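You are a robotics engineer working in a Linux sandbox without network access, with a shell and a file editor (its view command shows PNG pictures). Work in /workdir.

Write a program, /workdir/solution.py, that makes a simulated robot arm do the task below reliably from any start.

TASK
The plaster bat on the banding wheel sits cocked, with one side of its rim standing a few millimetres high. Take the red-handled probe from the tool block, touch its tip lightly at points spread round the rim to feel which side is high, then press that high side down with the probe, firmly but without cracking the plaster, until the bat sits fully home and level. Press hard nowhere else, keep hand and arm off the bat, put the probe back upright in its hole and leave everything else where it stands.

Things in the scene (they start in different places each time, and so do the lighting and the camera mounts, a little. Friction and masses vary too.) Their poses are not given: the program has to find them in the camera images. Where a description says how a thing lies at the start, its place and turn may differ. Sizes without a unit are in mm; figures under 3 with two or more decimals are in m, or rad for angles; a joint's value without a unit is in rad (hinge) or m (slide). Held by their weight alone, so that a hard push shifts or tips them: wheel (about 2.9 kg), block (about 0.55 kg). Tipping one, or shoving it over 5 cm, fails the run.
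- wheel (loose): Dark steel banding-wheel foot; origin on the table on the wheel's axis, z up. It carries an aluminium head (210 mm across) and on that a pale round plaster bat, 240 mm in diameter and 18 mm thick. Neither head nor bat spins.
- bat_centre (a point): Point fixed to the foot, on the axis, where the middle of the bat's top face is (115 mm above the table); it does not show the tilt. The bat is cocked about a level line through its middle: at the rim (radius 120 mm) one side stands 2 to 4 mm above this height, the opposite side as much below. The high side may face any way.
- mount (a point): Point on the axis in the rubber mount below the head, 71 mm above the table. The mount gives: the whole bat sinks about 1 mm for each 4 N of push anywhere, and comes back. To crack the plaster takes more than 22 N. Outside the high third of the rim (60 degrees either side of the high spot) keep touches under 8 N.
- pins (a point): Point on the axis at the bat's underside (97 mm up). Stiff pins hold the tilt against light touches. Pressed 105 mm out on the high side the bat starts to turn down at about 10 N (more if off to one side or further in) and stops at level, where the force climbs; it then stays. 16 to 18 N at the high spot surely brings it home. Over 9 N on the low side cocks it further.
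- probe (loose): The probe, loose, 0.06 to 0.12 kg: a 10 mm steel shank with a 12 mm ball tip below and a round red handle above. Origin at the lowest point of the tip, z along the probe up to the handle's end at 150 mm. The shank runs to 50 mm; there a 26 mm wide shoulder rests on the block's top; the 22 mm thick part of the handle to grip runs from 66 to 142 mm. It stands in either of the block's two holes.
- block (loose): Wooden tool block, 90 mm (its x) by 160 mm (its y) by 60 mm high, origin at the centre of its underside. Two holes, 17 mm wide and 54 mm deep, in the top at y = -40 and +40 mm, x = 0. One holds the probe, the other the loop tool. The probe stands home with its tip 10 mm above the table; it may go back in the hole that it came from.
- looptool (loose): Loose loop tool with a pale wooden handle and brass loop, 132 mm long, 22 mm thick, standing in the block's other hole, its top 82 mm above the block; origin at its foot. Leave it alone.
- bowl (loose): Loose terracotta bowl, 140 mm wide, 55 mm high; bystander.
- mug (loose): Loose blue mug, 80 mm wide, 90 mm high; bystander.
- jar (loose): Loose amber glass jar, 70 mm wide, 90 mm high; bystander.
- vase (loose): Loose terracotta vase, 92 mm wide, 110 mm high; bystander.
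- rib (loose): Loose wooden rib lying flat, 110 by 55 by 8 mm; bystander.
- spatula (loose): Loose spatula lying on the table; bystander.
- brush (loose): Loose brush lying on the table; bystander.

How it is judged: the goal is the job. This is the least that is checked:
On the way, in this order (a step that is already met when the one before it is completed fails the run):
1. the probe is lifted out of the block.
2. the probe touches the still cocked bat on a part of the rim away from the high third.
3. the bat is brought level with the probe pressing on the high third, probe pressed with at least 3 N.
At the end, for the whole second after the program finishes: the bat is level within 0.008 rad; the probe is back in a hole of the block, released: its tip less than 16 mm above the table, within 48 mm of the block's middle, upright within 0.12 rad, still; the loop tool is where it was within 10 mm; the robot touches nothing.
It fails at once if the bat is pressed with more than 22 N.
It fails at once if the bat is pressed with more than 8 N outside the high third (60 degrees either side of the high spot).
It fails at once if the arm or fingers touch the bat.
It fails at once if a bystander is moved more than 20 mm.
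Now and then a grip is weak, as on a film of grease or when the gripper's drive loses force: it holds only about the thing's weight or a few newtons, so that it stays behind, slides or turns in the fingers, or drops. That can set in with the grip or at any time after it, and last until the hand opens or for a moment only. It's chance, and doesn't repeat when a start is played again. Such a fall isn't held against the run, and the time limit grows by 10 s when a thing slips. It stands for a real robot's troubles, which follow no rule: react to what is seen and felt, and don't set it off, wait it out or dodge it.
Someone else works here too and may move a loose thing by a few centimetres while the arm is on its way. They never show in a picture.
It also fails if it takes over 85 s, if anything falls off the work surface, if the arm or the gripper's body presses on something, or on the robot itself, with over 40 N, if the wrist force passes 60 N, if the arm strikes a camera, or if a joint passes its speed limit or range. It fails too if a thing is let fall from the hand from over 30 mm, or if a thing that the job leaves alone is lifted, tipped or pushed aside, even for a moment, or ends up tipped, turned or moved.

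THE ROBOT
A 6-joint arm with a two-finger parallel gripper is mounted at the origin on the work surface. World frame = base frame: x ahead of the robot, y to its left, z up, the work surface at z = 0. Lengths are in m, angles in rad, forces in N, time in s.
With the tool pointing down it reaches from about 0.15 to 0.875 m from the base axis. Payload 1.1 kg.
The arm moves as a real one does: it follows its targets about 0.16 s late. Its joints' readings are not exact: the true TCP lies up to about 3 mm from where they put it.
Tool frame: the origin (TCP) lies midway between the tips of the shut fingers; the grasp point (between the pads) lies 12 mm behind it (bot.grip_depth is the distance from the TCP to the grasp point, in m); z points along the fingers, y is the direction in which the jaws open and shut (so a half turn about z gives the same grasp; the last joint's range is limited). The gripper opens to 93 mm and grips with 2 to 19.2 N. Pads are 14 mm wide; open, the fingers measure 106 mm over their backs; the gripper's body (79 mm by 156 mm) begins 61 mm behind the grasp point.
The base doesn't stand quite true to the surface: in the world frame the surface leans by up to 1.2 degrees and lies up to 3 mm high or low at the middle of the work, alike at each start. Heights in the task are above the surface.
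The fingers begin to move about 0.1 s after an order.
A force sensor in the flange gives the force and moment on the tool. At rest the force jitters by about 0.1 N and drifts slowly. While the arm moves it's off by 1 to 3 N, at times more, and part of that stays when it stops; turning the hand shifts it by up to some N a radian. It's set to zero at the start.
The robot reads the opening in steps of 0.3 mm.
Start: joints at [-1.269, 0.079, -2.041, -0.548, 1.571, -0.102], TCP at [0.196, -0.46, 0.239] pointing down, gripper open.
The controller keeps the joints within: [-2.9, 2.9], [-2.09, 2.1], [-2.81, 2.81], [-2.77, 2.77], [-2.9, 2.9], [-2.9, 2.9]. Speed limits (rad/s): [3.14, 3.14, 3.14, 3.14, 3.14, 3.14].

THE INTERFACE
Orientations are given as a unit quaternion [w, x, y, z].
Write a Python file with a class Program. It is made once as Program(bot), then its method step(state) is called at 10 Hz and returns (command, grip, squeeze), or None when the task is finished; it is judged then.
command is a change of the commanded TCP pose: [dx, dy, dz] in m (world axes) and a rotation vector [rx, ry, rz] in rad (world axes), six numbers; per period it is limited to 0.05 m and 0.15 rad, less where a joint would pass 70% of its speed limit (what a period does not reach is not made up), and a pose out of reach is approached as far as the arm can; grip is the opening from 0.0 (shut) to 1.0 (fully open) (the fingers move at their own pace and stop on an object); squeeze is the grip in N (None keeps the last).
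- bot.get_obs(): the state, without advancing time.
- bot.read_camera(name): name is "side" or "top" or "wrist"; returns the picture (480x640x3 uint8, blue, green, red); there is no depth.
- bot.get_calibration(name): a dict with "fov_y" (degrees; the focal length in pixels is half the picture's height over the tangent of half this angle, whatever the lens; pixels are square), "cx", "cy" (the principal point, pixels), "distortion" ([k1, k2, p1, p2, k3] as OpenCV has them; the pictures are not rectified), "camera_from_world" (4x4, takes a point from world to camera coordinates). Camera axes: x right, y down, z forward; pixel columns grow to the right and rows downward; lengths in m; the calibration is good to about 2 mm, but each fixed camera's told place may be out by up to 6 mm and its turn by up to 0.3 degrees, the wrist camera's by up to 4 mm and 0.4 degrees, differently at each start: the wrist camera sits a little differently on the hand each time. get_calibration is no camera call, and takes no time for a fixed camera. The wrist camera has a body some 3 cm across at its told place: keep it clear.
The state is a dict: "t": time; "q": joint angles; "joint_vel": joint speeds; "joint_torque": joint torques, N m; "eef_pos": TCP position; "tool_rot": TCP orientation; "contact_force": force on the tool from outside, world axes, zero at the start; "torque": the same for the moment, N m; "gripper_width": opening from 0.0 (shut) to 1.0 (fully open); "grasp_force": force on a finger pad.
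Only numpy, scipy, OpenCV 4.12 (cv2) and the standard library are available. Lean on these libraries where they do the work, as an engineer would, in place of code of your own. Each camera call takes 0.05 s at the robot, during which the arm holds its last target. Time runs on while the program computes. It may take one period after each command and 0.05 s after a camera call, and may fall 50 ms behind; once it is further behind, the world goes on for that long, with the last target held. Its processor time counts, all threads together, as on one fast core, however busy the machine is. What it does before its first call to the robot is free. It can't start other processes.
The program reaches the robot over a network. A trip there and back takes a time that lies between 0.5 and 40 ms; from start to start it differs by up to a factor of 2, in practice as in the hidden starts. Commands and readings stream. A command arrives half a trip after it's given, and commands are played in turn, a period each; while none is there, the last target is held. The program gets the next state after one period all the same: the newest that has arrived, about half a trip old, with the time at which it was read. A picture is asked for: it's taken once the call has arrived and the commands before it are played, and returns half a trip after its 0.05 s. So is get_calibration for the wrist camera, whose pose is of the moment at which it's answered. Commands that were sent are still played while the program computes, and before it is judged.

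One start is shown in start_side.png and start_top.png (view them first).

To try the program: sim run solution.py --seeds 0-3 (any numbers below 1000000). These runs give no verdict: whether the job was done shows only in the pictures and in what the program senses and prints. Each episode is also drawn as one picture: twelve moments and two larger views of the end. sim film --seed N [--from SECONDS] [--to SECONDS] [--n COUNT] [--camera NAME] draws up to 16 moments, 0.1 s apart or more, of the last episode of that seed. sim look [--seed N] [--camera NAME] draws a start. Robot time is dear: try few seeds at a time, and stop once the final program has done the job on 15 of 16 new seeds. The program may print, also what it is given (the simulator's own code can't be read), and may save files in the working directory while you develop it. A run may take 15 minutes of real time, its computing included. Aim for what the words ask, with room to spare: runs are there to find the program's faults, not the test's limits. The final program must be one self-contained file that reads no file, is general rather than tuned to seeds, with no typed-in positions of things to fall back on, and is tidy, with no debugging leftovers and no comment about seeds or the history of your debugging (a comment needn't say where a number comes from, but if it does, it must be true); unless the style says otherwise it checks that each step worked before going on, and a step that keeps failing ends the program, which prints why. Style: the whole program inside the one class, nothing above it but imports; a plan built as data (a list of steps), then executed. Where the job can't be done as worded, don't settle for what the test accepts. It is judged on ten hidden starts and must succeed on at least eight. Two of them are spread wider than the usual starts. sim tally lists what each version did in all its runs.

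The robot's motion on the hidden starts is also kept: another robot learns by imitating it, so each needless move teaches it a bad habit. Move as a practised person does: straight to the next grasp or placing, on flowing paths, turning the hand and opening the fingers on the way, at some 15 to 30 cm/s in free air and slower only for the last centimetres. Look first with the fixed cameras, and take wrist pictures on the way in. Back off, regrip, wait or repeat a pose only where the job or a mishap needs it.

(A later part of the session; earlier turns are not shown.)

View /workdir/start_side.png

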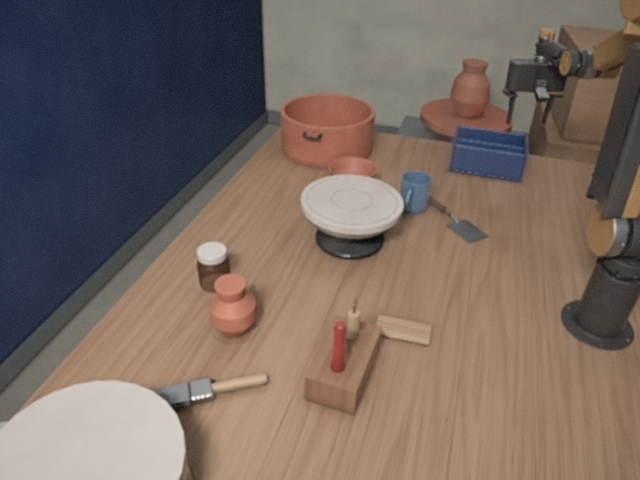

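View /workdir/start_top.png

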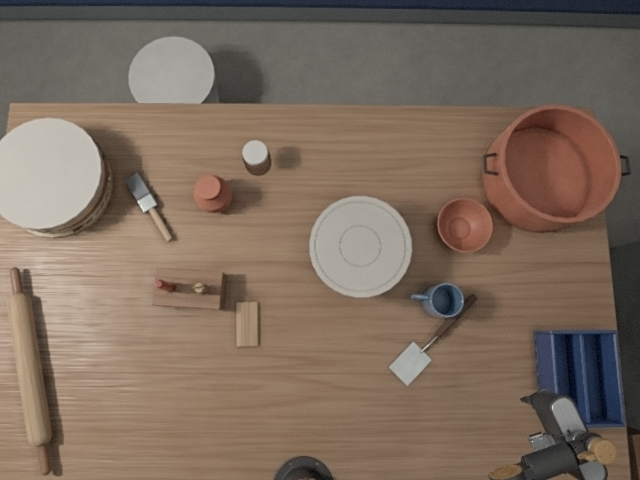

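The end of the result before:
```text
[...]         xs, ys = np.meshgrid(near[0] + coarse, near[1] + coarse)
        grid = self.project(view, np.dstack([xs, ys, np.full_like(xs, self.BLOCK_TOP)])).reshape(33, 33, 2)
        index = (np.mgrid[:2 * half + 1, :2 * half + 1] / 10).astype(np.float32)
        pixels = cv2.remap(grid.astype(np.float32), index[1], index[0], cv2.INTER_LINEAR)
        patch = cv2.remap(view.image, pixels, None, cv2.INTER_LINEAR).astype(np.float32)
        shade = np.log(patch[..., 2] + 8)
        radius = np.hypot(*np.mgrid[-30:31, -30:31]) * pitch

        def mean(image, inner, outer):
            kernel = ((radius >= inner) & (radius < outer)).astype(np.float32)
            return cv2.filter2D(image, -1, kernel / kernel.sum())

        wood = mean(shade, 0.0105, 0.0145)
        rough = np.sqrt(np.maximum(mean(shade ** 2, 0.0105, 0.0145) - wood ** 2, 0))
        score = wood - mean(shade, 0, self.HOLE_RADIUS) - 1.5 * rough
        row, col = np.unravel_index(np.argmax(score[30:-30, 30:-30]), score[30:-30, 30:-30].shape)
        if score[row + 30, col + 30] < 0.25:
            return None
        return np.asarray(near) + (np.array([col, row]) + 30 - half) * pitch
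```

```bash
cd /workdir && wc -l solution.py && sed -n 1,470p solution.py
```

```bash
cd /workdir && sed -n 471,1000p solution.py
```

```text
977 solution.py
from collections import Counter, deque
from types import SimpleNamespace

import cv2
import numpy as np
from scipy.ndimage import gaussian_filter1d
from scipy.optimize import least_squares
from scipy.spatial.transform import Rotation


class Program:
    """Levels the cocked plaster bat with the probe and puts the probe back.

    All geometry is in the table frame: the world frame tipped to lie in the work surface.
    A probe pose is a pair (tip, axis), the axis pointing from the tip to the handle's end.
    """

    # Calibration of the base, measured by touching the table: z = a + b x + c y.
    SURFACE = (0.0037, -0.00365, 0.01116)
    # Outline of one open fingertip in the tool frame, as the wrist camera sees it.
    FINGER = np.array([[-6.3, 47, -25], [-6.3, 47, -1], [6.3, 47, -1], [6.3, 50, -1],
                       [7.2, 50, 0], [7.2, 53, 0], [7.2, 54, -25]]) / 1000

    BAT_RADIUS, BAT_TOP, BAT_UNDERSIDE = 0.120, 0.115, 0.097
    BLOCK_TOP, HOLE_RADIUS, HOME_TIP = 0.060, 0.0085, 0.010
    # The red handle's profile: distances from the tip, and radii there.
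    HANDLE = np.array([[50, 57, 66, 141, 150], [12.5, 13, 11, 10.6, 7.3]]) / 1000
    UP = np.array([0.0, 0.0, 1.0])
    PERIOD = 0.1
    SPEED, ACCELERATION = 0.27, 0.7
    CREEP = 0.006              # speed at which the bat is met
    STROKE, OPENING = 0.093, 0.060
    SQUEEZE = 19.2
    GRIP_LENGTH = 0.090        # tip to grasp point; keeps the gripper's body above the loop tool
    CARRY_HEIGHT = 0.160       # of the tip: above the loop tool, the tallest thing near
    HOVER = 0.012              # of the tip over the bat between touches
    TOUCH_RADIUS = 0.105
    TOUCH_FORCE, PRESS_FORCE = 1.2, 17.1
    CONTACT_STIFFNESS = 3000   # N/m of measured travel: the rubber mount and the arm in series
    SERVO_STIFFNESS = 2100     # N/m of commanded travel, about its stiffest
    LEVEL = 0.0006             # height error at the touch radius that counts as level
    TRIES = 4

    class Setback(Exception):
        """A step did not work; the plan is made anew from what is known now."""

    def __init__(self, bot):
        self.bot = bot
        a, b, c = self.SURFACE
        self.table_rot = Rotation.align_vectors([[-b, -c, 1]], [self.UP])[0]
        self.table_pos = a * self.UP
        self.history = deque(maxlen=8)
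        self.strokes = []
        self.sent = None
        self.sag = np.zeros(3)     # measured minus commanded TCP position at rest
        self.opening, self.squeeze = self.STROKE, self.SQUEEZE
        self.place = "block"       # of the probe: "block", "balanced" on its tip, "hand" or "lost"
        self.stand = None          # its tip where it stands or last stood, unless that place has moved
        self.hole = self.bat = self.hold = None
        self.regrip = self.levelled = False
        self.touches = []          # (x, y, height), with (x, y) a unit vector from the bat's centre
        self.pressed = None        # the side that has been pressed, as such a vector
        self.script = self.execute()

    def step(self, state):
        self.now = self.in_table_frame(state)
        self.history.append(self.now)
        if self.sent is None:
            x, y, _ = self.now.rot.apply([1, 0, 0])
            self.heading = np.arctan2(y, x)
            self.sent = self.goal = np.r_[self.now.pos, self.heading, 0]
            self.sent_rot = self.now.rot
        if next(self.script, "finished") == "finished":
            return None
        pose = self.advance()
        rot = self.orientation(pose)
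        change = [pose[:3] - self.sent[:3], (rot * self.sent_rot.inv()).as_rotvec()]
        self.sent, self.sent_rot = pose, rot
        return self.table_rot.apply(change).ravel(), self.opening / self.STROKE, self.squeeze

    def in_table_frame(self, state):
        back = self.table_rot.inv()
        return SimpleNamespace(t=state["t"], pos=back.apply(state["eef_pos"] - self.table_pos),
                               rot=back * Rotation.from_quat(np.roll(state["tool_rot"], -1)),
                               force=back.apply(state["contact_force"])[2], pad_force=state["grasp_force"],
                               width=state["gripper_width"] * self.STROKE)

    # ------------------------------------------------------------------ the plan

    def make_plan(self):
        """The steps that remain."""
        plan = []
        if self.hole is None:
            plan += [self.survey]
        if self.place == "lost":
            plan += [self.find_fallen, self.grip_fallen, self.raise_fallen, self.stow]
        elif self.place == "hand" and (self.regrip or self.levelled):
            plan += [self.stow]
        elif self.place == "balanced" and self.levelled:
            plan += [self.pick, self.stow]
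        if not self.levelled:
            if self.place != "hand" or self.regrip:
                plan += [self.pick]
            plan += [self.feel, self.press, self.stow]
        return plan + [self.withdraw]

    def execute(self):
        failures = Counter()
        plan = self.make_plan()
        while plan:
            action = plan.pop(0)
            try:
                yield from action()
            except self.Setback as setback:
                self.halt()
                failures[action] += 1
                print(f"{action.__name__}: {setback}")
                if failures[action] >= self.TRIES:
                    print(f"Giving up: {action.__name__} failed {self.TRIES} times.")
                    return
                plan = self.make_plan()
        print("Done: the bat is level and the probe is back in the block.")

    # ------------------------------------------------------------------ the steps

    def survey(self):
        """Finds the probe and the bat with the fixed cameras and calibrates the wrist camera."""
        yield
        top, side = self.look("top"), self.look("side")
        calibration = self.bot.get_calibration("wrist")
        rot, pos = self.camera_pose(calibration)
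        back = self.now.rot.inv()
        self.wrist = self.make_view(self.bot.read_camera("wrist"), calibration, back * rot,
                                    back.apply(pos - self.now.pos), True)
        self.wrist.pos = self.wrist.pos + self.camera_offset(self.wrist)
        self.bat = self.first_found(self.find_bat(view) for view in (top, side))
        if self.bat is None:
            raise self.Setback("the bat is not to be seen")
        self.stand = self.first_found(self.standing_probe(view, self.HOME_TIP) for view in (side, top))
        if self.stand is None:
            raise self.Setback("the probe is not to be seen")
        self.hole = self.stand[:2]
        # The handle is round, so the hand need only turn as far as the last joint's range demands.
        self.heading = np.clip(self.heading, self.bearing(self.hole) - 2.3, self.bearing(self.bat) + 1.9)

    def pick(self):
        """Grips the standing probe from above and lifts it out."""
        grasp = (self.GRIP_LENGTH - self.bot.grip_depth) * self.UP
        self.opening = self.OPENING
        if self.goal[4] != 0:
            yield from self.move(self.goal[:3] + self.sent_rot.apply([0, 0, -0.045]), lead=0.15)
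        if np.linalg.norm(self.goal[:2] - self.stand[:2]) > 0.012 or self.goal[2] > self.stand[2] + 0.19:
            yield from self.move(self.stand + 0.205 * self.UP, self.heading, 0.0, lead=0.15)
            yield from self.aim_at_probe()
            yield from self.move(self.stand + 0.165 * self.UP, lead=0.15)
            yield from self.aim_at_probe()
        yield from self.move(self.stand + grasp, self.heading, 0.0)
        yield from self.aim_at_probe()
        if np.linalg.norm(self.goal[:3] + self.sag - self.stand - grasp) > 0.0017:
            yield from self.move(self.stand + grasp)
        yield from self.close()
        self.sag = self.now.pos - self.sent[:3]
        self.take_hold(self.now.pos[2] + self.bot.grip_depth - self.stand[2])
        yield from self.move_tip([*self.tip()[:2], self.CARRY_HEIGHT], lead=0.05, until=self.grip_is_weak)
        if self.probe_shifted(self.look("wrist")) or self.grip_is_weak():
            self.regrip = True
            raise self.Setback("the grip gives way on the way up")

    def aim_at_probe(self):
        """Corrects the probe's place from a wrist picture; if it was moved, lines up before going lower."""
        found = self.standing_probe(self.look("wrist"), self.stand[2], self.stand[:2])
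        if found is None:
            found = self.standing_probe(self.look("side"), self.stand[2], self.stand[:2])
            if found is None:
                self.place = "lost"
                raise self.Setback("the probe does not stand where it was")
            if np.linalg.norm(found - self.stand) < 0.018:
                return             # within the side camera's own error
        jump, self.stand = np.linalg.norm(found - self.stand), found
        if self.place == "block":
            self.hole = found[:2]
        if jump > 0.012 and self.goal[2] < found[2] + 0.15:
            yield from self.move([*self.goal[:2], found[2] + 0.205], lead=0.15)
            raise self.Setback("the probe was moved")
        if jump > 0.012:
            yield from self.move([*found[:2], self.goal[2]], lead=0.1)

    def feel(self):
        """Touches the rim a quarter turn apart until four touches agree on a plane."""
        angle = self.bearing(self.tip()[:2] - self.bat)
        self.touches = []
        for _ in range(10):
            spot = yield from self.hover_over(angle)
            height, slide = yield from self.touch(spot)
            self.touches = self.touches[-3:] + [(*spot, height)]
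            if slide > 0.00055:
                self.hold.length, self.hold.exact = self.hold.length - slide, False
                self.note_slip()
            if len(self.touches) == 4 and self.bat_plane().misfit < 0.00035:
                return
            angle += np.pi / 2
        raise self.Setback("the touches do not agree")

    def press(self):
        """Presses the high spot home and checks, on easing off, that it stays at the middle's height."""
        middle, *slope = self.bat_plane().mean
        rise = np.linalg.norm(slope)
        # A bat that is home sits a trace past level; that is no new high side.
        past_level = self.pressed is not None and self.pressed @ slope < 0.5 * rise
        if rise < (1.6 if past_level else 1) * self.LEVEL:
            self.levelled = True
            return
        spot = yield from self.hover_over(self.bearing(slope))
        if len(self.touches) < 3:
            raise self.Setback("the touches no longer hold good")
        samples = yield from self.creep_onto(spot)
        yield from self.nudge(-self.CREEP)
        height, idle = self.contact(samples + [self.sample()])
        if abs(height - middle - rise) > max(0.0007, 0.3 * rise):
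            raise self.Setback("the high spot is not where the touches put it")
        self.pressed = spot
        yield from self.bear_down(idle)
        centre = self.find_bat(self.look("wrist"), self.bat)
        if centre is not None and np.linalg.norm(self.tip()[:2] - centre) < self.TOUCH_RADIUS - 0.015:
            raise self.Setback("the wheel was moved under the probe")
        # Easing off reads a little low; much lower means that the probe slid in the fingers.
        error = (yield from self.ease_off(idle)) + 0.0006 - middle
        if not -2 * self.LEVEL < error < self.LEVEL:
            raise self.Setback("the pressed spot is not at the middle's height")
        self.levelled = True

    def stow(self):
        """Puts the probe into the hole and lets go."""
        if np.linalg.norm(self.tip()[:2] - self.hole) > 0.02:
            yield from self.move_tip([*self.tip(self.goal)[:2], self.CARRY_HEIGHT], lead=0.25)
            yield from self.move_tip([*self.hole, self.CARRY_HEIGHT], self.heading, self.upright_lean(), lead=0.15)
            self.aim_at_hole()
        if self.tip(self.goal)[2] > self.BLOCK_TOP + 0.05:
            for _ in range(self.TRIES):
                yield from self.move_tip([*self.hole, self.BLOCK_TOP + 0.055], self.heading, self.upright_lean(), lead=0.1)
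                self.aim_at_hole()
                if np.linalg.norm(self.tip(self.goal)[:2] - self.hole) < 0.008:
                    break
        if self.tip(self.goal)[2] > self.BLOCK_TOP:
            yield from self.move_tip([*self.hole, self.BLOCK_TOP + 0.003 + self.length_doubt()],
                                     lean=self.upright_lean(), speed=0.15)
        yield from self.insert()
        self.stand = np.r_[self.hole, self.HOME_TIP]
        self.place, self.hold, self.regrip, self.opening = "block", None, False, self.OPENING
        yield from self.wait(0.3)

    def withdraw(self):
        """Draws the hand off the probe and checks that it stands home."""
        yield from self.move(self.goal[:3] + self.sag + self.sent_rot.apply([0, 0, -0.090]))
        if all(self.standing_probe(view, self.HOME_TIP, self.hole, 0.015) is None
               for view in self.views_from(self.look("wrist"))):
            self.place = "lost"
            raise self.Setback("the probe does not stand in the hole")

    def length_doubt(self):
        return 0.003 if self.hold.exact else 0.011

    def upright_lean(self):
        """The lean of the hand that holds the probe upright; the hole's play takes up a slight pitch."""
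        return self.hold.pitch if abs(self.hold.pitch) > 0.025 else 0.0

    def aim_at_hole(self):
        """Corrects the hole's place, should the block have been moved, and the probe's lie in the hand."""
        view = self.look("wrist")
        self.probe_shifted(view)
        found = self.first_found(self.find_hole(v, self.hole) for v in self.views_from(view))
        # The place from which the probe was taken is known better than the dark spot shows it.
        if found is not None and (self.stand is None or np.linalg.norm(found - self.hole) > 0.006):
            self.hole, self.stand = found, None

    def insert(self):
        """Lowers the probe from just over the hole until it is home; if it lands on the edge, tries beside."""
        idle = self.idle_force()

        def blocked():
            return self.now.force - idle > 3

        # Stop short if the probe has slid up: the gripper's body must stay clear of the loop tool.
        home = self.HOME_TIP + max(0.0005, self.GRIP_LENGTH - 0.007 - self.hold.length)
        start = self.tip(self.goal)[:2]
        stages = [(self.BLOCK_TOP - 0.008, 0.016, 0.0), (home + self.length_doubt(), 0.08, 0.1), (home, 0.015, 0.0)]
        ring = [0.0045 * np.array([np.cos(a), np.sin(a)]) for a in self.heading + np.radians([0, 180, 90, 270])]
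        for aside in [np.zeros(2)] + ring:
            spot = start + aside
            if aside.any():
                clear = max(self.tip()[2], self.BLOCK_TOP) + 0.005
                yield from self.move_tip([*self.tip(self.goal)[:2], clear])
                yield from self.move_tip([*spot, clear])
                yield from self.wait(0.2)
            for height, speed, lead in stages:
                if not blocked() and self.tip(self.goal)[2] > height:
                    yield from self.move_tip([*spot, height], speed=speed, lead=lead, until=blocked)
            if self.tip()[2] < self.BLOCK_TOP - 0.030:
                return
        yield from self.move_tip([*self.tip(self.goal)[:2], self.BLOCK_TOP + 0.055], lead=0.1)
        raise self.Setback("the tip does not find the hole")

    def find_fallen(self):
        """Looks for the probe until it is seen at rest."""
        self.opening = self.OPENING
        over_bat = np.linalg.norm(self.goal[:2] - self.bat) < self.BAT_RADIUS + 0.03
        yield from self.move([*self.goal[:2], max(self.goal[2], 0.32 if over_bat else 0.23)])
        seen = None
        for attempt in range(8):
            views = [self.look(name) for name in ("wrist", "side", "top")]
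            upright = self.upright_probe(*views[:2])
            if upright is not None:
                self.stand, self.place = upright, "block" if upright[2] == self.HOME_TIP else "balanced"
                raise self.Setback("the probe still stands upright")
            before, seen = seen, self.fallen_probe(views)
            if seen is not None and before is not None and np.linalg.norm(seen[:3] - before[:3]) < 0.006:
                self.fallen = seen
                bat = self.find_bat(views[2], self.bat)
                if bat is not None and np.linalg.norm(bat - self.bat) > 0.010:
                    self.bat = bat
                return
            if seen is None and attempt == 1:
                # The arm may hide it: draw back towards the base.
                bearing = self.bearing(self.goal) - 0.5
                yield from self.move([0.3 * np.cos(bearing), 0.3 * np.sin(bearing), 0.3], self.heading, 0.0)
            yield from self.wait(0.3)
        raise self.Setback("the probe is not to be seen at rest")

    def grip_fallen(self):
        """Grips the lying probe near the handle's end."""
        self.opening, sightings = 0.045, []
        for clearance in (0.13, 0.06):
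            grasp, heading, lean = self.fallen_grasp()
            height = grasp[2] + clearance if sightings else max(grasp[2] + clearance, 0.17)
            yield from self.move([*grasp[:2], height], heading, lean)
            yield from self.wait(0.1)
            view = self.look("wrist")
            sightings += [(view, outline) for outline in self.handle_outlines(view)[:1]]
            if not sightings:
                raise self.Setback("the probe does not lie where it was seen")
            self.fallen, misfit = self.fit_fallen(sightings, self.fallen)
            if misfit > 4:
                raise self.Setback("the probe does not lie still")
        grasp, heading, lean = self.fallen_grasp()
        if abs(heading - self.goal[3]) > 0.3:
            yield from self.move([*grasp[:2], max(self.goal[2], 0.17)], heading, lean)
        idle = self.idle_force()
        yield from self.move(grasp + 0.015 * self.UP, heading, lean, speed=0.12, lead=0.1)
        yield from self.move(grasp, speed=0.03, until=lambda: self.now.force - idle > 4)
        yield from self.close()
        askew = self.wrapped(self.fallen[3] + np.pi - heading)
        if abs(askew) > 0.05:
            # The last joint could not line the hand up with the probe: turn the probe on the table instead.
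            yield from self.move(grasp + 0.002 * self.UP, heading - askew - 0.15 * np.sign(askew))
            self.opening = 0.045
            yield from self.wait(0.4)
            raise self.Setback("the probe had to be turned first")

    def raise_fallen(self):
        """Swings the gripped probe upright about its tip, letting it turn in a light grip."""
        self.squeeze = 2.0
        grasp, heading, lean = self.goal[:3] + self.sag, *self.goal[3:]
        tip, axis = self.lying_pose(self.fallen)
        ball = tip + 0.006 * axis
        reach = np.linalg.norm(grasp + 0.006 * self.UP - ball)
        back = -np.array([np.cos(heading), np.sin(heading), 0])
        pivot = np.r_[grasp[:2] - reach * np.hypot(*axis[:2]) * back[:2], ball[2] - 0.006]
        for angle in np.linspace(np.arcsin(axis[2]), np.pi / 2, 7)[1:]:
            point = pivot + (reach - 0.008 * np.sin(angle) ** 2) * (np.cos(angle) * back + np.sin(angle) * self.UP)
            yield from self.move(point, lean=lean * np.cos(angle), speed=0.12, lead=0.15)
        yield from self.wait(0.4)
        yield from self.close()
        self.place, self.regrip = "hand", True
        self.hold = SimpleNamespace(aside=0.0, length=reach + 0.005, pitch=0.4, exact=False, mark=-99, last_mark=-99)
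        yield from self.move([*self.goal[:2], self.CARRY_HEIGHT + reach], lead=0.05)
        self.probe_shifted(self.look("wrist"))

    def fallen_grasp(self):
        """TCP position, heading and lean with which to take the lying probe, the camera towards its tip."""
        tip, axis = self.lying_pose(self.fallen)
        # The hand is set 51 mm aside from the plane of the arm; the last joint turns 2.9 rad from that plane.
        arm = self.bearing(tip + 0.128 * axis) - np.arcsin(0.051 / np.linalg.norm(self.fallen[:2]))
        heading = arm + np.clip(self.wrapped(self.bearing(-axis) - arm), -2.8, 2.8)
        if np.linalg.norm(self.fallen[:2] - self.bat) < self.BAT_RADIUS + 0.03 and self.fallen[2] > self.BAT_TOP:
            point = tip + 0.128 * axis
            return np.r_[point[:2], max(point[2] - 0.004, self.BAT_TOP + 0.007)], heading, 0.0
        body = np.mgrid[-0.05:0.04:10j, -0.08:0.08:17j, -0.16:-0.07:10j].reshape(3, -1).T
        for lean in (0.0, -0.3, 0.3, -0.6, 0.6):
            for along in (0.128, 0.110):
                point = tip + along * axis
                grasp = np.r_[point[:2], max(point[2] - 0.008, 0.003 + 0.007 * abs(lean))]
                points = grasp + self.orientation(np.r_[grasp, heading, lean]).apply(body)
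                low = points[points[:, 2] < self.BAT_TOP + 0.012]
                if np.all(np.linalg.norm(low[:, :2] - self.bat, axis=1) > self.BAT_RADIUS + 0.006):
                    return grasp, heading, lean
        raise self.Setback("the probe lies too near the wheel to be taken")

    # ------------------------------------------------------------------ touching the bat

    def bat_plane(self):
        """The bat's plane from the touches so far: (middle height, rise along x, rise along y) at the touch radius."""
        spread = np.array([0.001 if self.hold.exact else 0.003, 0.0018, 0.0018])
        touches = np.reshape(self.touches, (-1, 3))
        rows, noise = np.c_[np.ones(len(touches)), touches[:, :2]], 0.0002
        covariance = np.linalg.inv(rows.T @ rows / noise ** 2 + np.diag(spread ** -2))
        mean = covariance @ rows.T @ (touches[:, 2] - self.BAT_TOP) / noise ** 2 + [self.BAT_TOP, 0, 0]
        return SimpleNamespace(mean=mean, covariance=covariance,
                               misfit=np.max(abs(rows @ mean - touches[:, 2]), initial=0))

    def hover_over(self, angle):
        """Carries the tip over the rim, looking at the bat and the probe on the way in.

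        Returns the spot as a unit vector from the bat's centre."""
        spot = np.array([np.cos(angle), np.sin(angle)])
        hover = self.BAT_TOP + self.HOVER
        if self.tip(self.goal)[2] < hover - 0.004:
            yield from self.move_tip([*self.tip(self.goal)[:2], hover])
        for _ in range(self.TRIES):
            aim = self.bat + self.TOUCH_RADIUS * spot
            if self.tip(self.goal)[2] > hover + 0.02:
                yield from self.move_tip([*aim, self.tip(self.goal)[2]], lead=0.4)
                yield from self.move_tip([*aim, hover + 0.005], lead=0.05)
            else:
                yield from self.move_tip([*aim, hover], lead=0.05)
            view = self.look("wrist")
            if self.probe_shifted(view, 1.7 if self.touches else 3.0):
                self.note_slip()
            found = self.first_found(self.find_bat(v, self.bat) for v in self.views_from(view))
            if found is None:
                raise self.Setback("the bat is not to be seen")
            jump = np.linalg.norm(found - self.bat)
            if jump > 0.003:
                self.bat = found
            if jump > 0.012:
                # The wheel was moved, perhaps before the last touch landed.
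                self.touches = self.touches[:-1]
            else:
                return spot
        raise self.Setback("the bat does not keep still")

    def note_slip(self):
        """A slip spoils the touches so far; a second one, or a large one, calls for a fresh grip."""
        self.touches = []
        self.slips += 1
        self.regrip = (self.slips > 1 or self.grip_is_weak() or abs(self.hold.pitch) > 0.05
                       or self.hold.length > self.GRIP_LENGTH + 0.008)
        if self.regrip:
            raise self.Setback("the probe slips in the fingers")

    def creep_onto(self, spot):
        """Comes down slowly until the tip feels the bat; returns the (height, force) samples."""
        plane, row = self.bat_plane(), np.r_[1, spot]
        height = plane.mean @ row
        doubt = 1.7 * np.sqrt(row @ plane.covariance @ row) + 3 * plane.misfit + 0.0014
        yield from self.move_tip([*(self.bat + self.TOUCH_RADIUS * spot), height + doubt], speed=0.08)
        samples = []
        while self.tip()[2] > height - doubt - 0.004:
            idle = self.idle_force()
            yield from self.nudge(-self.CREEP)
            samples.append(self.sample())
            # The force reading is still restless from the move for the first few periods.
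            if self.now.force - idle > self.TOUCH_FORCE * (1 if len(samples) > 3 else 1.8):
                self.catch_up()
                return samples
        raise self.Setback("the tip does not meet the bat")

    def touch(self, spot):
        """A light touch, which leaves the tip on its way up.

        Returns the bat's height and how far the probe gave way in the fingers."""
```

```text
        samples = yield from self.creep_onto(spot)
        self.start_stroke(self.goal + [0, 0, self.BAT_TOP + self.HOVER - self.tip(self.goal)[2], 0, 0])
        for _ in range(2):
            yield from self.tick()
            samples.append(self.sample())
        height, idle = self.contact(samples)
        unloaded = [z + max(force - idle, 0) / self.CONTACT_STIFFNESS for z, force in samples[-4:]]
        return height, min(unloaded[:2]) - unloaded[-1]

    def bear_down(self, idle):
        """Raises the load to the pressing force and holds it until the bat has stopped moving."""
        recent = deque([self.CREEP * self.PERIOD] * 4, maxlen=4)
        steady, peak, deadline, floor = 0, 0, self.now.t + 9, self.tip()[2] - 0.030
        while steady < 3:
            load = self.now.force - idle
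            peak = max(peak, load)
            if load < peak - 6 or self.now.t > deadline or self.tip()[2] < floor:
                raise self.Setback("the pressing force does not build up")
            still = abs(self.now.pos[2] - self.history[-2].pos[2]) < 0.00015
            steady = steady + 1 if still and load > self.PRESS_FORCE - 1 else 0
            # The arm lags, so the travel still to come from the last few commands is counted in.
            lacking = (self.PRESS_FORCE - load) / self.SERVO_STIFFNESS - np.dot(recent, [0.3, 0.7, 1, 1])
            recent.append(np.clip(0.8 * lacking, -0.0005, 0.0009))
            yield from self.nudge(-recent[-1] / self.PERIOD)

    def ease_off(self, idle):
        """Takes most of the load off; returns the height to which the pressed spot is coming back."""
        heights = []
        for _ in range(30):
            yield from self.nudge(0.012)
            load = self.now.force - idle
            heights.append(self.tip()[2] + load / self.CONTACT_STIFFNESS)
            if load < 5:
                break
        return np.mean(heights[-3:])

    def sample(self):
        return self.tip()[2], self.now.force

    def contact(self, samples):
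        """Fits 'no load, then a spring' to the samples; returns the height of first contact and the idle force."""
        heights, forces = np.transpose(samples[-10:])
        trials = heights.min() + np.arange(0, 0.003, 0.00002)
        idle = forces - self.CONTACT_STIFFNESS * np.maximum(trials[:, None] - heights, 0)
        best = np.argmin(idle.std(axis=1))
        return trials[best], idle[best].mean()

    def idle_force(self):
        return np.median([past.force for past in self.history])

    # ------------------------------------------------------------------ the probe in the hand

    def close(self):
        self.opening, self.squeeze = 0.0, self.SQUEEZE
        yield from self.wait(0.4)
        for _ in range(8):
            if abs(self.now.width - self.history[-2].width) < 0.0005:
                break
            yield from self.tick()
        if not 0.016 < self.now.width < 0.028 or self.grip_is_weak():
            self.opening = self.OPENING
            yield from self.wait(0.4)
            raise self.Setback("the fingers have no firm hold of the handle")

    def grip_is_weak(self):
        return self.now.pad_force < 0.75 * self.SQUEEZE

    def held_pose(self, aside, length, pitch):
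        """The probe's pose in the tool frame; it can slide along itself and turn about the jaws' axis."""
        axis = np.array([-np.sin(pitch), 0, -np.cos(pitch)])
        return np.array([aside, 0, -self.bot.grip_depth]) - length * axis, axis

    def tip(self, pose=None):
        """Where the tip is by the arm's readings, or will be at a commanded pose."""
        pos, rot = (self.now.pos, self.now.rot) if pose is None else (pose[:3] + self.sag, self.orientation(pose))
        return pos + rot.apply(self.held_pose(self.hold.aside, self.hold.length, self.hold.pitch)[0])

    def take_hold(self, length):
        """Notes how the upright probe lies in the hand, and how that looks, to notice any later slip."""
        expected = self.project(self.wrist, self.shoulder_edge(0.0, length, 0.0))[0, 1]
        mark = self.shoulder_mark(self.look("wrist"), expected)
        centred, shifted = [self.length_at(mark, aside, 0.0) for aside in (0.0, 0.001)]
        aside = 0.001 * (length - centred) / (shifted - centred)
        if abs(aside) > 0.006:
            self.opening = self.OPENING
            raise self.Setback("the probe is not seen between the fingers")
        self.hold = SimpleNamespace(aside=aside, length=length, pitch=0.0, exact=True, mark=mark[1], last_mark=mark[1])
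        self.place, self.touches, self.slips, self.regrip = "hand", [], 0, False

    def shoulder_edge(self, aside, length, pitch):
        """The point of the held probe's shoulder that stands out furthest in the wrist picture."""
        tip, axis = self.held_pose(aside, length, pitch)
        height, radius = self.HANDLE[:, 0]
        return tip + height * axis + radius * np.array([-axis[2], 0, axis[0]])

    def shoulder_mark(self, view, last_row):
        """The pixel of that point: the top of the arc at which the redness ends."""
        left = int(self.project(self.wrist, self.shoulder_edge(0.0, 0.11, 0.0))[0, 0]) - 32
        blue, green, red = cv2.split(view.image[:360, left:left + 65].astype(np.float32) + 10)
        crimson = np.log(red * blue / green ** 2)
        rows, cols = np.mgrid[-12:13, -16:17]
        depth = rows - cols ** 2 / 62
        kernel = depth * np.exp(-depth ** 2 / 8)
        step = cv2.filter2D(crimson, -1, kernel / kernel[kernel > 0].sum())[:, 20:45]
        familiar = 1 + 0.6 * (abs(np.arange(360) - last_row) < 8)
        score = step * familiar[:, None]
        score[:80] = score[340:] = 0
        row, col = np.unravel_index(np.argmax(score), score.shape)
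        peak = np.maximum(step[row - 3:row + 4, col] - 0.6 * step[row, col], 1e-6)
        return np.array([left + 20 + col, row + np.average(np.arange(-3, 4), weights=peak)])

    def length_at(self, mark, aside, pitch):
        """The length of the held probe below the grasp point that puts the shoulder's far edge on the mark."""
        x, _, z = self.rays(self.wrist, mark)[0]
        normal = np.array([z, 0, -x])
        axis = self.held_pose(aside, 0.0, pitch)[1]
        return normal @ (self.shoulder_edge(aside, 0.0, pitch) - self.wrist.pos) / (normal @ axis)

    def probe_shifted(self, view, pixels=3.0):
        """Whether the probe has slid or turned in the fingers since the last look; if so, notes how it lies now."""
        hold = self.hold
        mark = self.shoulder_mark(view, hold.last_mark)
        last, hold.last_mark = hold.last_mark, mark[1]
        if abs(mark[1] - last) < pixels and abs(mark[1] - hold.mark) < 4:
            return False
        hold.mark, hold.exact = mark[1], False
        # The shoulder's edge leaves one freedom, between sliding and turning. The handle's outline
        # narrows that down and the ball at the tip settles it.
        pitches = np.arange(-0.4, 0.9, 0.005)
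        poses = [(hold.aside, self.length_at(mark, hold.aside, pitch), pitch) for pitch in pitches]
        poses = [pose for pose in poses if 0.070 < pose[1] < 0.160]
        outlines = [outline for outline in self.handle_outlines(view) if len(outline) > 100]
        if poses and outlines:
            rays = self.rays(self.wrist, outlines[0][::6])
            misfit = np.array([np.mean(np.minimum(abs(self.handle_miss(self.wrist.pos, rays, *self.held_pose(*pose)))
                                                  * view.lens[0, 0], 10)) for pose in poses])
            balls = np.array([tip + 0.006 * axis for tip, axis in (self.held_pose(*pose) for pose in poses)])
            turn = np.minimum(abs(np.array(poses)[:, 2] - hold.pitch), 0.05)
            score = self.ball_contrast(view, balls) - 0.3 * np.maximum(misfit, misfit.min() + 0.8) - 2 * turn
            _, hold.length, hold.pitch = poses[np.argmax(score)]
        return True

    def ball_contrast(self, view, balls):
        """For ball centres in the tool frame, how clearly (0 to 1) the picture shows the ball's far edge."""
        colour = np.log(cv2.GaussianBlur(view.image.astype(np.float32), (0, 0), 0.8) + 20)
        angles = np.radians(np.arange(-10, 191, 12.5))
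        outward = np.c_[np.cos(angles), -np.sin(angles)]
        radii = 0.006 * view.lens[0, 0] / np.linalg.norm(balls - self.wrist.pos, axis=1)
        centres = self.project(self.wrist, balls)
        contrast = []
        for sideways in range(-3, 4):
            inner, outer = [cv2.remap(colour, (centres[:, None] + [sideways, 0] + (radii[:, None, None] + gap)
                                               * outward).astype(np.float32), None, cv2.INTER_LINEAR)
                            for gap in (-1.3, 1.3)]
            contrast.append(np.linalg.norm(np.tanh((inner - outer) / 0.1).mean(1), axis=1) / np.sqrt(3))
        return np.max(contrast, axis=0)

    # ------------------------------------------------------------------ moving

    @staticmethod
    def bearing(point):
        return np.arctan2(point[1], point[0])

    @staticmethod
    def wrapped(angle):
        return (angle + np.pi) % (2 * np.pi) - np.pi

    @staticmethod
    def orientation(pose):
        """A hand pose is (x, y, z, heading, lean); at a lean equal to the probe's pitch, the probe is upright."""
        return Rotation.from_euler("ZXY", [pose[3], np.pi, -pose[4]])

    def start_stroke(self, goal, speed=SPEED):
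        """Adds a stroke with a trapezoidal speed to those under way; overlapping strokes round the corners."""
        change = goal - self.goal
        length = max(np.linalg.norm(change[:3]), 0.25 * np.linalg.norm(change[3:]), 1e-6)
        ramp = min(speed / self.ACCELERATION, np.sqrt(length / self.ACCELERATION))
        duration = length / (self.ACCELERATION * ramp) + ramp
        self.strokes.append(SimpleNamespace(change=change, ramp=ramp, duration=duration, time=0.0))
        self.goal = goal
        return self.strokes[-1]

    def advance(self):
        """The pose to command after one more period of all strokes."""
        pose = self.goal.copy()
        for stroke in self.strokes:
            stroke.time = t = min(stroke.time + self.PERIOD, stroke.duration)
            ramp, cruise = stroke.ramp, stroke.duration - stroke.ramp
            share = (t ** 2 - max(t - ramp, 0) ** 2 - max(t - cruise, 0) ** 2) / (2 * ramp * cruise)
            pose -= (1 - share) * stroke.change
        self.strokes = [stroke for stroke in self.strokes if stroke.time < stroke.duration]
        return pose

    def pose_at(self, pos, heading, lean):
        return np.r_[pos - self.sag, self.goal[3] if heading is None else heading,
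                     self.goal[4] if lean is None else lean]

    def move(self, pos, heading=None, lean=None, speed=SPEED, lead=0.0, until=None):
        """Moves the TCP; returns `lead` seconds before the stroke's end, or halts as soon as until() holds."""
        stroke = self.start_stroke(self.pose_at(pos, heading, lean), speed)
        while stroke.duration - stroke.time > lead + 1e-6:
            yield from self.tick()
            if until is not None and until():
                self.halt()
                return

    def move_tip(self, tip, heading=None, lean=None, **how):
        offset = self.tip(self.pose_at(np.zeros(3), heading, lean))
        yield from self.move(tip - offset, heading, lean, **how)

    def nudge(self, velocity):
        """One period of slow vertical motion."""
        self.goal = self.goal + [0, 0, velocity * self.PERIOD, 0, 0]
        yield from self.tick()

    def catch_up(self):
        """Accounts for sideways travel that the controller left out, as it does at the edge of the arm's reach."""
        offset = (self.now.pos - self.sent[:3])[:2]
        if np.linalg.norm(offset - self.sag[:2]) > 0.004:
            self.sag = np.r_[offset, self.sag[2]]

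    def halt(self):
        self.strokes, self.goal = [], self.sent

    def wait(self, seconds):
        for _ in range(round(seconds / self.PERIOD)):
            yield from self.tick()

    def tick(self):
        yield
        if self.place == "hand" and self.now.width < 0.014:
            self.place, self.hold = "lost", None
            raise self.Setback("the probe is no longer in the fingers")

    # ------------------------------------------------------------------ cameras

    def look(self, name):
        image = self.bot.read_camera(name)
        if name != "wrist":
            calibration = self.bot.get_calibration(name)
            return self.make_view(image, calibration, *self.camera_pose(calibration), False)
        # The hand may be moving: interpolate its pose to the moment at which the picture was taken.
        after = self.in_table_frame(self.bot.get_obs())
        known = [self.history[-2], self.history[-1], after]
        times = np.array([past.t - after.t + 0.053 for past in known])
        weights = np.linalg.pinv(np.vander(times, 3))[-1]
        pos = weights @ [past.pos for past in known]
        rot = Rotation.from_rotvec(weights @ [(past.rot * after.rot.inv()).as_rotvec() for past in known]) * after.rot
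        return SimpleNamespace(**{**vars(self.wrist), "image": image, "rot": rot * self.wrist.rot,
                                  "pos": pos + rot.apply(self.wrist.pos)})

    def views_from(self, view):
        """A picture and, should that not do, one from the side camera."""
        yield view
        yield self.look("side")

    @staticmethod
    def first_found(results):
        return next((result for result in results if result is not None), None)

    def camera_pose(self, calibration):
        pose, back = np.linalg.inv(calibration["camera_from_world"]), self.table_rot.inv()
        return back * Rotation.from_matrix(pose[:3, :3]), back.apply(pose[:3, 3] - self.table_pos)

    @staticmethod
    def make_view(image, calibration, rot, pos, on_wrist):
        """A picture with its lens and the camera's pose in the table frame."""
        focal = image.shape[0] / 2 / np.tan(np.radians(calibration["fov_y"]) / 2)
        lens = np.array([[focal, 0, calibration["cx"]], [0, focal, calibration["cy"]], [0, 0, 1]])
        return SimpleNamespace(image=image, lens=lens, rot=rot, pos=pos, on_wrist=on_wrist,
                               distortion=np.asarray(calibration["distortion"], float))

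    @staticmethod
    def project(view, points):
        local = view.rot.inv().apply(np.reshape(points, (-1, 3)) - view.pos)
        return cv2.projectPoints(local, np.zeros(3), np.zeros(3), view.lens, view.distortion)[0][:, 0]

    @staticmethod
    def rays(view, pixels):
        flat = cv2.undistortPoints(np.reshape(pixels, (-1, 1, 2)).astype(float), view.lens,
                                   view.distortion)[:, 0]
        rays = view.rot.apply(np.c_[flat, np.ones(len(flat))])
        return rays / np.linalg.norm(rays, axis=1, keepdims=True)

    @staticmethod
    def at_height(view, rays, z):
        return view.pos + rays * (z - view.pos[2]) / rays[:, 2:]

    def camera_offset(self, view):
        """The error of the wrist camera's told place, from where the open fingertips appear.

        The view's pose is in the tool frame, and so is the result."""
        grey = cv2.cvtColor(view.image, cv2.COLOR_BGR2GRAY).astype(np.float32)
        grey = cv2.GaussianBlur(np.log(grey + 30), (0, 0), 1.0)
        slope = np.dstack(np.gradient(grey)[::-1])
        shifts = np.mgrid[-24:25, -24:25].reshape(2, -1).T
        corners, seen = [], []
        for side in (1, -1):
            outline = self.FINGER * [1, side, 1]
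            pixels = self.project(view, outline)
            score = 0
            for a, b in zip(pixels, pixels[1:]):
                length = np.linalg.norm(b - a)
                outward = side * np.array([b[1] - a[1], a[0] - b[0]]) / length
                along = np.linspace(a, b, 2 + int(min(length, 36) / 2))[1:-1]
                at = np.rint(along + shifts[:, None]).astype(int)
                score = score + np.clip(slope[at[..., 1], at[..., 0]] @ outward, -0.1, 0.1).sum(1)
            corners.append(outline[1:6])
            seen.append(pixels[1:6] + shifts[np.argmax(score)])
        corners, seen = np.vstack(corners), np.vstack(seen)
        fit = least_squares(lambda d: np.r_[(self.project(view, corners - d) - seen).ravel() / 2,
                                            d / 0.003], np.zeros(3), x_scale=0.001)
        return fit.x if np.linalg.norm(fit.x) < 0.008 and fit.cost < 12 else np.zeros(3)

    # ------------------------------------------------------------------ finding the probe

    @staticmethod
    def handle_outlines(view, drop_clay=True):
        """Outlines (pixels) of the crimson patches in a picture, the reddest first."""
        smooth = cv2.GaussianBlur(view.image.astype(np.float32), (0, 0), 0.8) + 4
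        blue, green, red = cv2.split(smooth)
        crimson = np.log(red * blue / green ** 2)
        hue = (green - blue) / np.maximum(red - blue, 1)
        reddish = (crimson > 0.13) & (hue < 0.3) & (red - green > 13) & (green > 0.85 * blue)
        # Terracotta is as orange as the handle's sides, which mirror the wood, but it comes in broad patches.
        broad, thin = [np.ones((n, n), np.uint8) for n in ((31, 5) if view.on_wrist else (13, 3))]
        if drop_clay:
            clay = cv2.morphologyEx((reddish & (hue > 0.2)).astype(np.uint8), cv2.MORPH_OPEN, broad)
            reddish &= (cv2.dilate(clay, broad) == 0) | (hue < 0.19)
        mask = cv2.morphologyEx(reddish.astype(np.uint8), cv2.MORPH_OPEN, thin)
        count, labels = cv2.connectedComponents(mask)
        strong = np.bincount(labels[(crimson > 0.36) & (hue < 0.16) & (mask > 0)], minlength=count)
        outlines = []
        for label in np.argsort(-strong)[:3]:
            if strong[label] < 4:
                break
            contour = max(cv2.findContours((labels == label).astype(np.uint8), cv2.RETR_EXTERNAL,
                                           cv2.CHAIN_APPROX_NONE)[0], key=len)
            if len(contour) < 20:
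                continue
            # The colour fades towards the handle's sides, so move each point out to the sharpest edge.
            reach = 1 + 0.15 * cv2.contourArea(contour) / len(contour)
            points = gaussian_filter1d(contour[:, 0].astype(float), reach, axis=0, mode="wrap")
            outward = (np.roll(points, 1, 0) - np.roll(points, -1, 0))[:, ::-1] * [1, -1]
            outward /= np.linalg.norm(outward, axis=1, keepdims=True) + 1e-9
            steps = np.arange(-1.5, reach + 1, 0.25)
            lines = (points[:, None] + steps[:, None] * outward[:, None]).astype(np.float32)
            colour = np.log(cv2.remap(smooth, lines, None, cv2.INTER_CUBIC, borderMode=cv2.BORDER_REPLICATE) + 20)
            colour = np.dstack([colour[..., 1], 3 * (colour[..., 2] + colour[..., 0] - 2 * colour[..., 1])])
            edge = np.linalg.norm(gaussian_filter1d(colour, 2, axis=1, order=1, mode="nearest"), axis=2)
            edge = gaussian_filter1d(edge, 1, axis=0, mode="wrap")
            pixels = lines[np.arange(len(lines)), np.argmax(edge, axis=1)]
            limit = [635, 450] if view.on_wrist else [637, 477]
            pixels = pixels[np.all((points > 3) & (points < limit), axis=1)]
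            if len(pixels) >= 20:
                outlines.append(pixels)
        return outlines

    def handle_miss(self, origin, rays, tip, axis):
        """The angle by which each ray passes outside the handle (negative: through it)."""
        heights, radii = self.HANDLE
        start, rise = (origin - tip) @ axis, rays @ axis
        offset, across = origin - tip - start * axis, rays - np.outer(rise, axis)
        nearest = -(across @ offset) / np.maximum((across ** 2).sum(1), 1e-9)
        reach = np.c_[nearest, (heights - start) / np.where(abs(rise) < 1e-6, 1e-6, rise)[:, None]]
        height = start + reach * rise[:, None]
        radius = np.linalg.norm(offset + reach[..., None] * across[:, None], axis=2)
        miss = radius - np.interp(height, heights, radii)
        beyond = np.maximum(heights[0] - height, height - heights[-1])
        miss = np.where(beyond > 1e-9, np.maximum(miss, beyond), miss)
        return miss.min(1) / np.linalg.norm(tip + 0.1 * axis - origin)

    def fit_probe(self, sightings, pose_of, guess, spread):
        """Fits pose_of(parameters) to (view, outline) pairs, starting from a guess with the given spread.

        Returns the parameters and the outlines' mean misfit in pixels."""
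        bundles = [(view, self.rays(view, outline[::max(1, len(outline) // 90)])) for view, outline in sightings]

        def misfit(p):
            tip, axis = pose_of(guess + p * spread)
            miss = np.concatenate([self.handle_miss(view.pos, rays, tip, axis) * view.lens[0, 0]
                                   for view, rays in bundles])
            # Reflections eat into the outline, so points well inside the handle count for less.
            return np.maximum(miss, 0.3 * miss - 1)

        fit = least_squares(lambda p: np.r_[misfit(p) / 1.5, p], np.zeros(len(spread)),
                            loss="soft_l1", ftol=1e-3, max_nfev=20)
        return guess + fit.x * spread, float(np.mean(abs(misfit(fit.x))))

    def standing_probe(self, view, height, near=None, within=0.12):
        """The tip of the probe, if one picture shows it upright with its tip at that height, or None."""
        for outline in (o for drop_clay in (False, True) for o in self.handle_outlines(view, drop_clay)[:2]):
            middle = self.rays(view, (outline.min(0) + outline.max(0)) / 2)
            guess = self.at_height(view, middle, height + 0.1)[0, :2]
            if near is not None and np.linalg.norm(guess - near) > within + 0.05:
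                continue
            spot, misfit = self.fit_probe([(view, outline)], lambda p: (np.r_[p, height], self.UP),
                                          guess, [0.05, 0.05])
            ends = np.clip(self.project(view, [[*spot, height + 0.05], [*spot, height + 0.15]]), 0, [640, 450])
            whole = np.linalg.norm(np.ptp(outline, axis=0)) > 0.9 * np.linalg.norm(ends[1] - ends[0])
            close = near is None or np.linalg.norm(spot - near) < within
            if whole and close and misfit < (3.0 if view.on_wrist else 1.6):
                return np.r_[spot, height]
        return None

    def upright_probe(self, wrist, side):
        """The tip of a probe that left the hand but stands, in its hole or on the table, block or bat; or None."""
        for view in (wrist, side):
            home = self.standing_probe(view, self.HOME_TIP, self.hole, 0.015)
            if home is not None:
                return home
        for height in (0.0, self.BLOCK_TOP, self.BAT_TOP):
            spot = self.standing_probe(side, height)
            if spot is not None and self.standing_probe(wrist, height, spot[:2], 0.020) is not None:
                return spot
        return None

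    @staticmethod
    def lying_pose(lie):
        """The pose of a probe that lies as (x, y, z of the handle's middle, bearing, elevation of its axis)."""
        axis = np.array([np.cos(lie[3]) * np.cos(lie[4]), np.sin(lie[3]) * np.cos(lie[4]), np.sin(lie[4])])
        return lie[:3] - 0.1 * axis, axis

    def fit_fallen(self, sightings, lie):
        """Refines a lie, trying the tip at either end; returns it and the misfit."""
        turned = np.r_[lie[:3], lie[3] + np.pi, -lie[4]]
        return min((self.fit_probe(sightings, self.lying_pose, guess, [0.03, 0.03, 0.01, 0.3, 0.05])
                    for guess in (lie, turned)), key=lambda fit: fit[1])

    def fallen_probe(self, views):
        """How the probe lies according to at least two of the pictures, or None."""
        sightings = [(view, outline) for view in views for outline in self.handle_outlines(view)[:1]]
        guesses = []
        for view, outline in sightings:
            for support in (0, self.BLOCK_TOP, self.BAT_TOP):
                flat = self.at_height(view, self.rays(view, outline), support + 0.012)
                (x, y), (long, wide), angle = cv2.minAreaRect(flat[:, :2].astype(np.float32))
                lie = np.array([x, y, support + 0.012, np.radians(angle + 90 * (wide > long)), 0])
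                misses = [np.mean(abs(self.handle_miss(other.pos, self.rays(other, pixels), *self.lying_pose(lie))))
                          for other, pixels in sightings]
                guesses.append((sorted(misses)[:2], misses, lie))
        if len(sightings) < 2:
            return None
        _, misses, lie = min(guesses, key=lambda guess: sum(guess[0]))
        lie, misfit = self.fit_fallen([sightings[i] for i in np.argsort(misses)[:2]], lie)
        return lie if misfit < 4 else None

    # ------------------------------------------------------------------ finding the bat and the hole

    def find_bat(self, view, near=None):
        """The bat's centre (x, y) from the outline of a pale disc of its size, or None."""
        hsv = cv2.cvtColor(cv2.GaussianBlur(view.image, (0, 0), 1.0), cv2.COLOR_BGR2HSV)
        pale = ((hsv[..., 1] < 58) & (hsv[..., 2] > 0.55 * np.median(hsv[..., 2]))).astype(np.uint8)
        pale &= (hsv[..., 2] > np.median(hsv[..., 2]) * (0.7 if view.on_wrist else 1.1))
        contours = [c[:, 0] for c in cv2.findContours(pale, cv2.RETR_EXTERNAL, cv2.CHAIN_APPROX_NONE)[0]
                    if len(c) > 150]
        best = None
        for contour in contours:
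            inner = np.all((contour > 2) & (contour < [637, 477]), axis=1)
            rays = self.rays(view, contour)
            top = self.at_height(view, rays, self.BAT_TOP - 0.002)[:, :2]
            under = self.at_height(view, rays, self.BAT_UNDERSIDE + 0.002)[:, :2]
            tangent = np.roll(top, -8, 0) - np.roll(top, 8, 0)
            inward = tangent[:, ::-1] * [1, -1] / (np.linalg.norm(tangent, axis=1, keepdims=True) + 1e-9)
            pick = np.flatnonzero(inner)[::max(1, inner.sum() // 200)]
            top, under = top[pick], under[pick]
            votes = top - self.BAT_RADIUS * inward[pick]
            if near is not None:
                votes = votes[np.linalg.norm(votes - near, axis=1) < 0.09]
            if len(votes) < 10:
                continue

            def misfit(centre):
                return np.minimum(np.linalg.norm(top - centre, axis=-1),
                                  np.linalg.norm(under - centre, axis=-1)) - self.BAT_RADIUS

            guess = votes[np.argmax((abs(misfit(votes[:, None])) < 0.004).sum(1))]
            centre = least_squares(misfit, guess, loss="cauchy", f_scale=0.0015, x_scale=0.01).x
            rim = top[abs(misfit(centre)) < 0.0035] - centre
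            arc = len(np.unique(np.arctan2(rim[:, 1], rim[:, 0]) // np.radians(10))) * 10
            if arc >= (100 if view.on_wrist else 200) and (best is None or arc > best[0]):
                best = arc, centre
        return None if best is None else best[1]

    def find_hole(self, view, near):
        """The empty hole's centre (x, y): a dark round spot of its size on plain wood, or None."""
        pitch, half = 0.0005, 160
        coarse = np.linspace(-half, half, 33) * pitch
        xs, ys = np.meshgrid(near[0] + coarse, near[1] + coarse)
        grid = self.project(view, np.dstack([xs, ys, np.full_like(xs, self.BLOCK_TOP)])).reshape(33, 33, 2)
        index = (np.mgrid[:2 * half + 1, :2 * half + 1] / 10).astype(np.float32)
        pixels = cv2.remap(grid.astype(np.float32), index[1], index[0], cv2.INTER_LINEAR)
        patch = cv2.remap(view.image, pixels, None, cv2.INTER_LINEAR).astype(np.float32)
        shade = np.log(patch[..., 2] + 8)
        radius = np.hypot(*np.mgrid[-30:31, -30:31]) * pitch

        def mean(image, inner, outer):
            kernel = ((radius >= inner) & (radius < outer)).astype(np.float32)
            return cv2.filter2D(image, -1, kernel / kernel.sum())

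        wood = mean(shade, 0.0105, 0.0145)
        rough = np.sqrt(np.maximum(mean(shade ** 2, 0.0105, 0.0145) - wood ** 2, 0))
        score = wood - mean(shade, 0, self.HOLE_RADIUS) - 1.5 * rough
        row, col = np.unravel_index(np.argmax(score[30:-30, 30:-30]), score[30:-30, 30:-30].shape)
        if score[row + 30, col + 30] < 0.25:
            return None
        return np.asarray(near) + (np.array([col, row]) + 30 - half) * pitch
```

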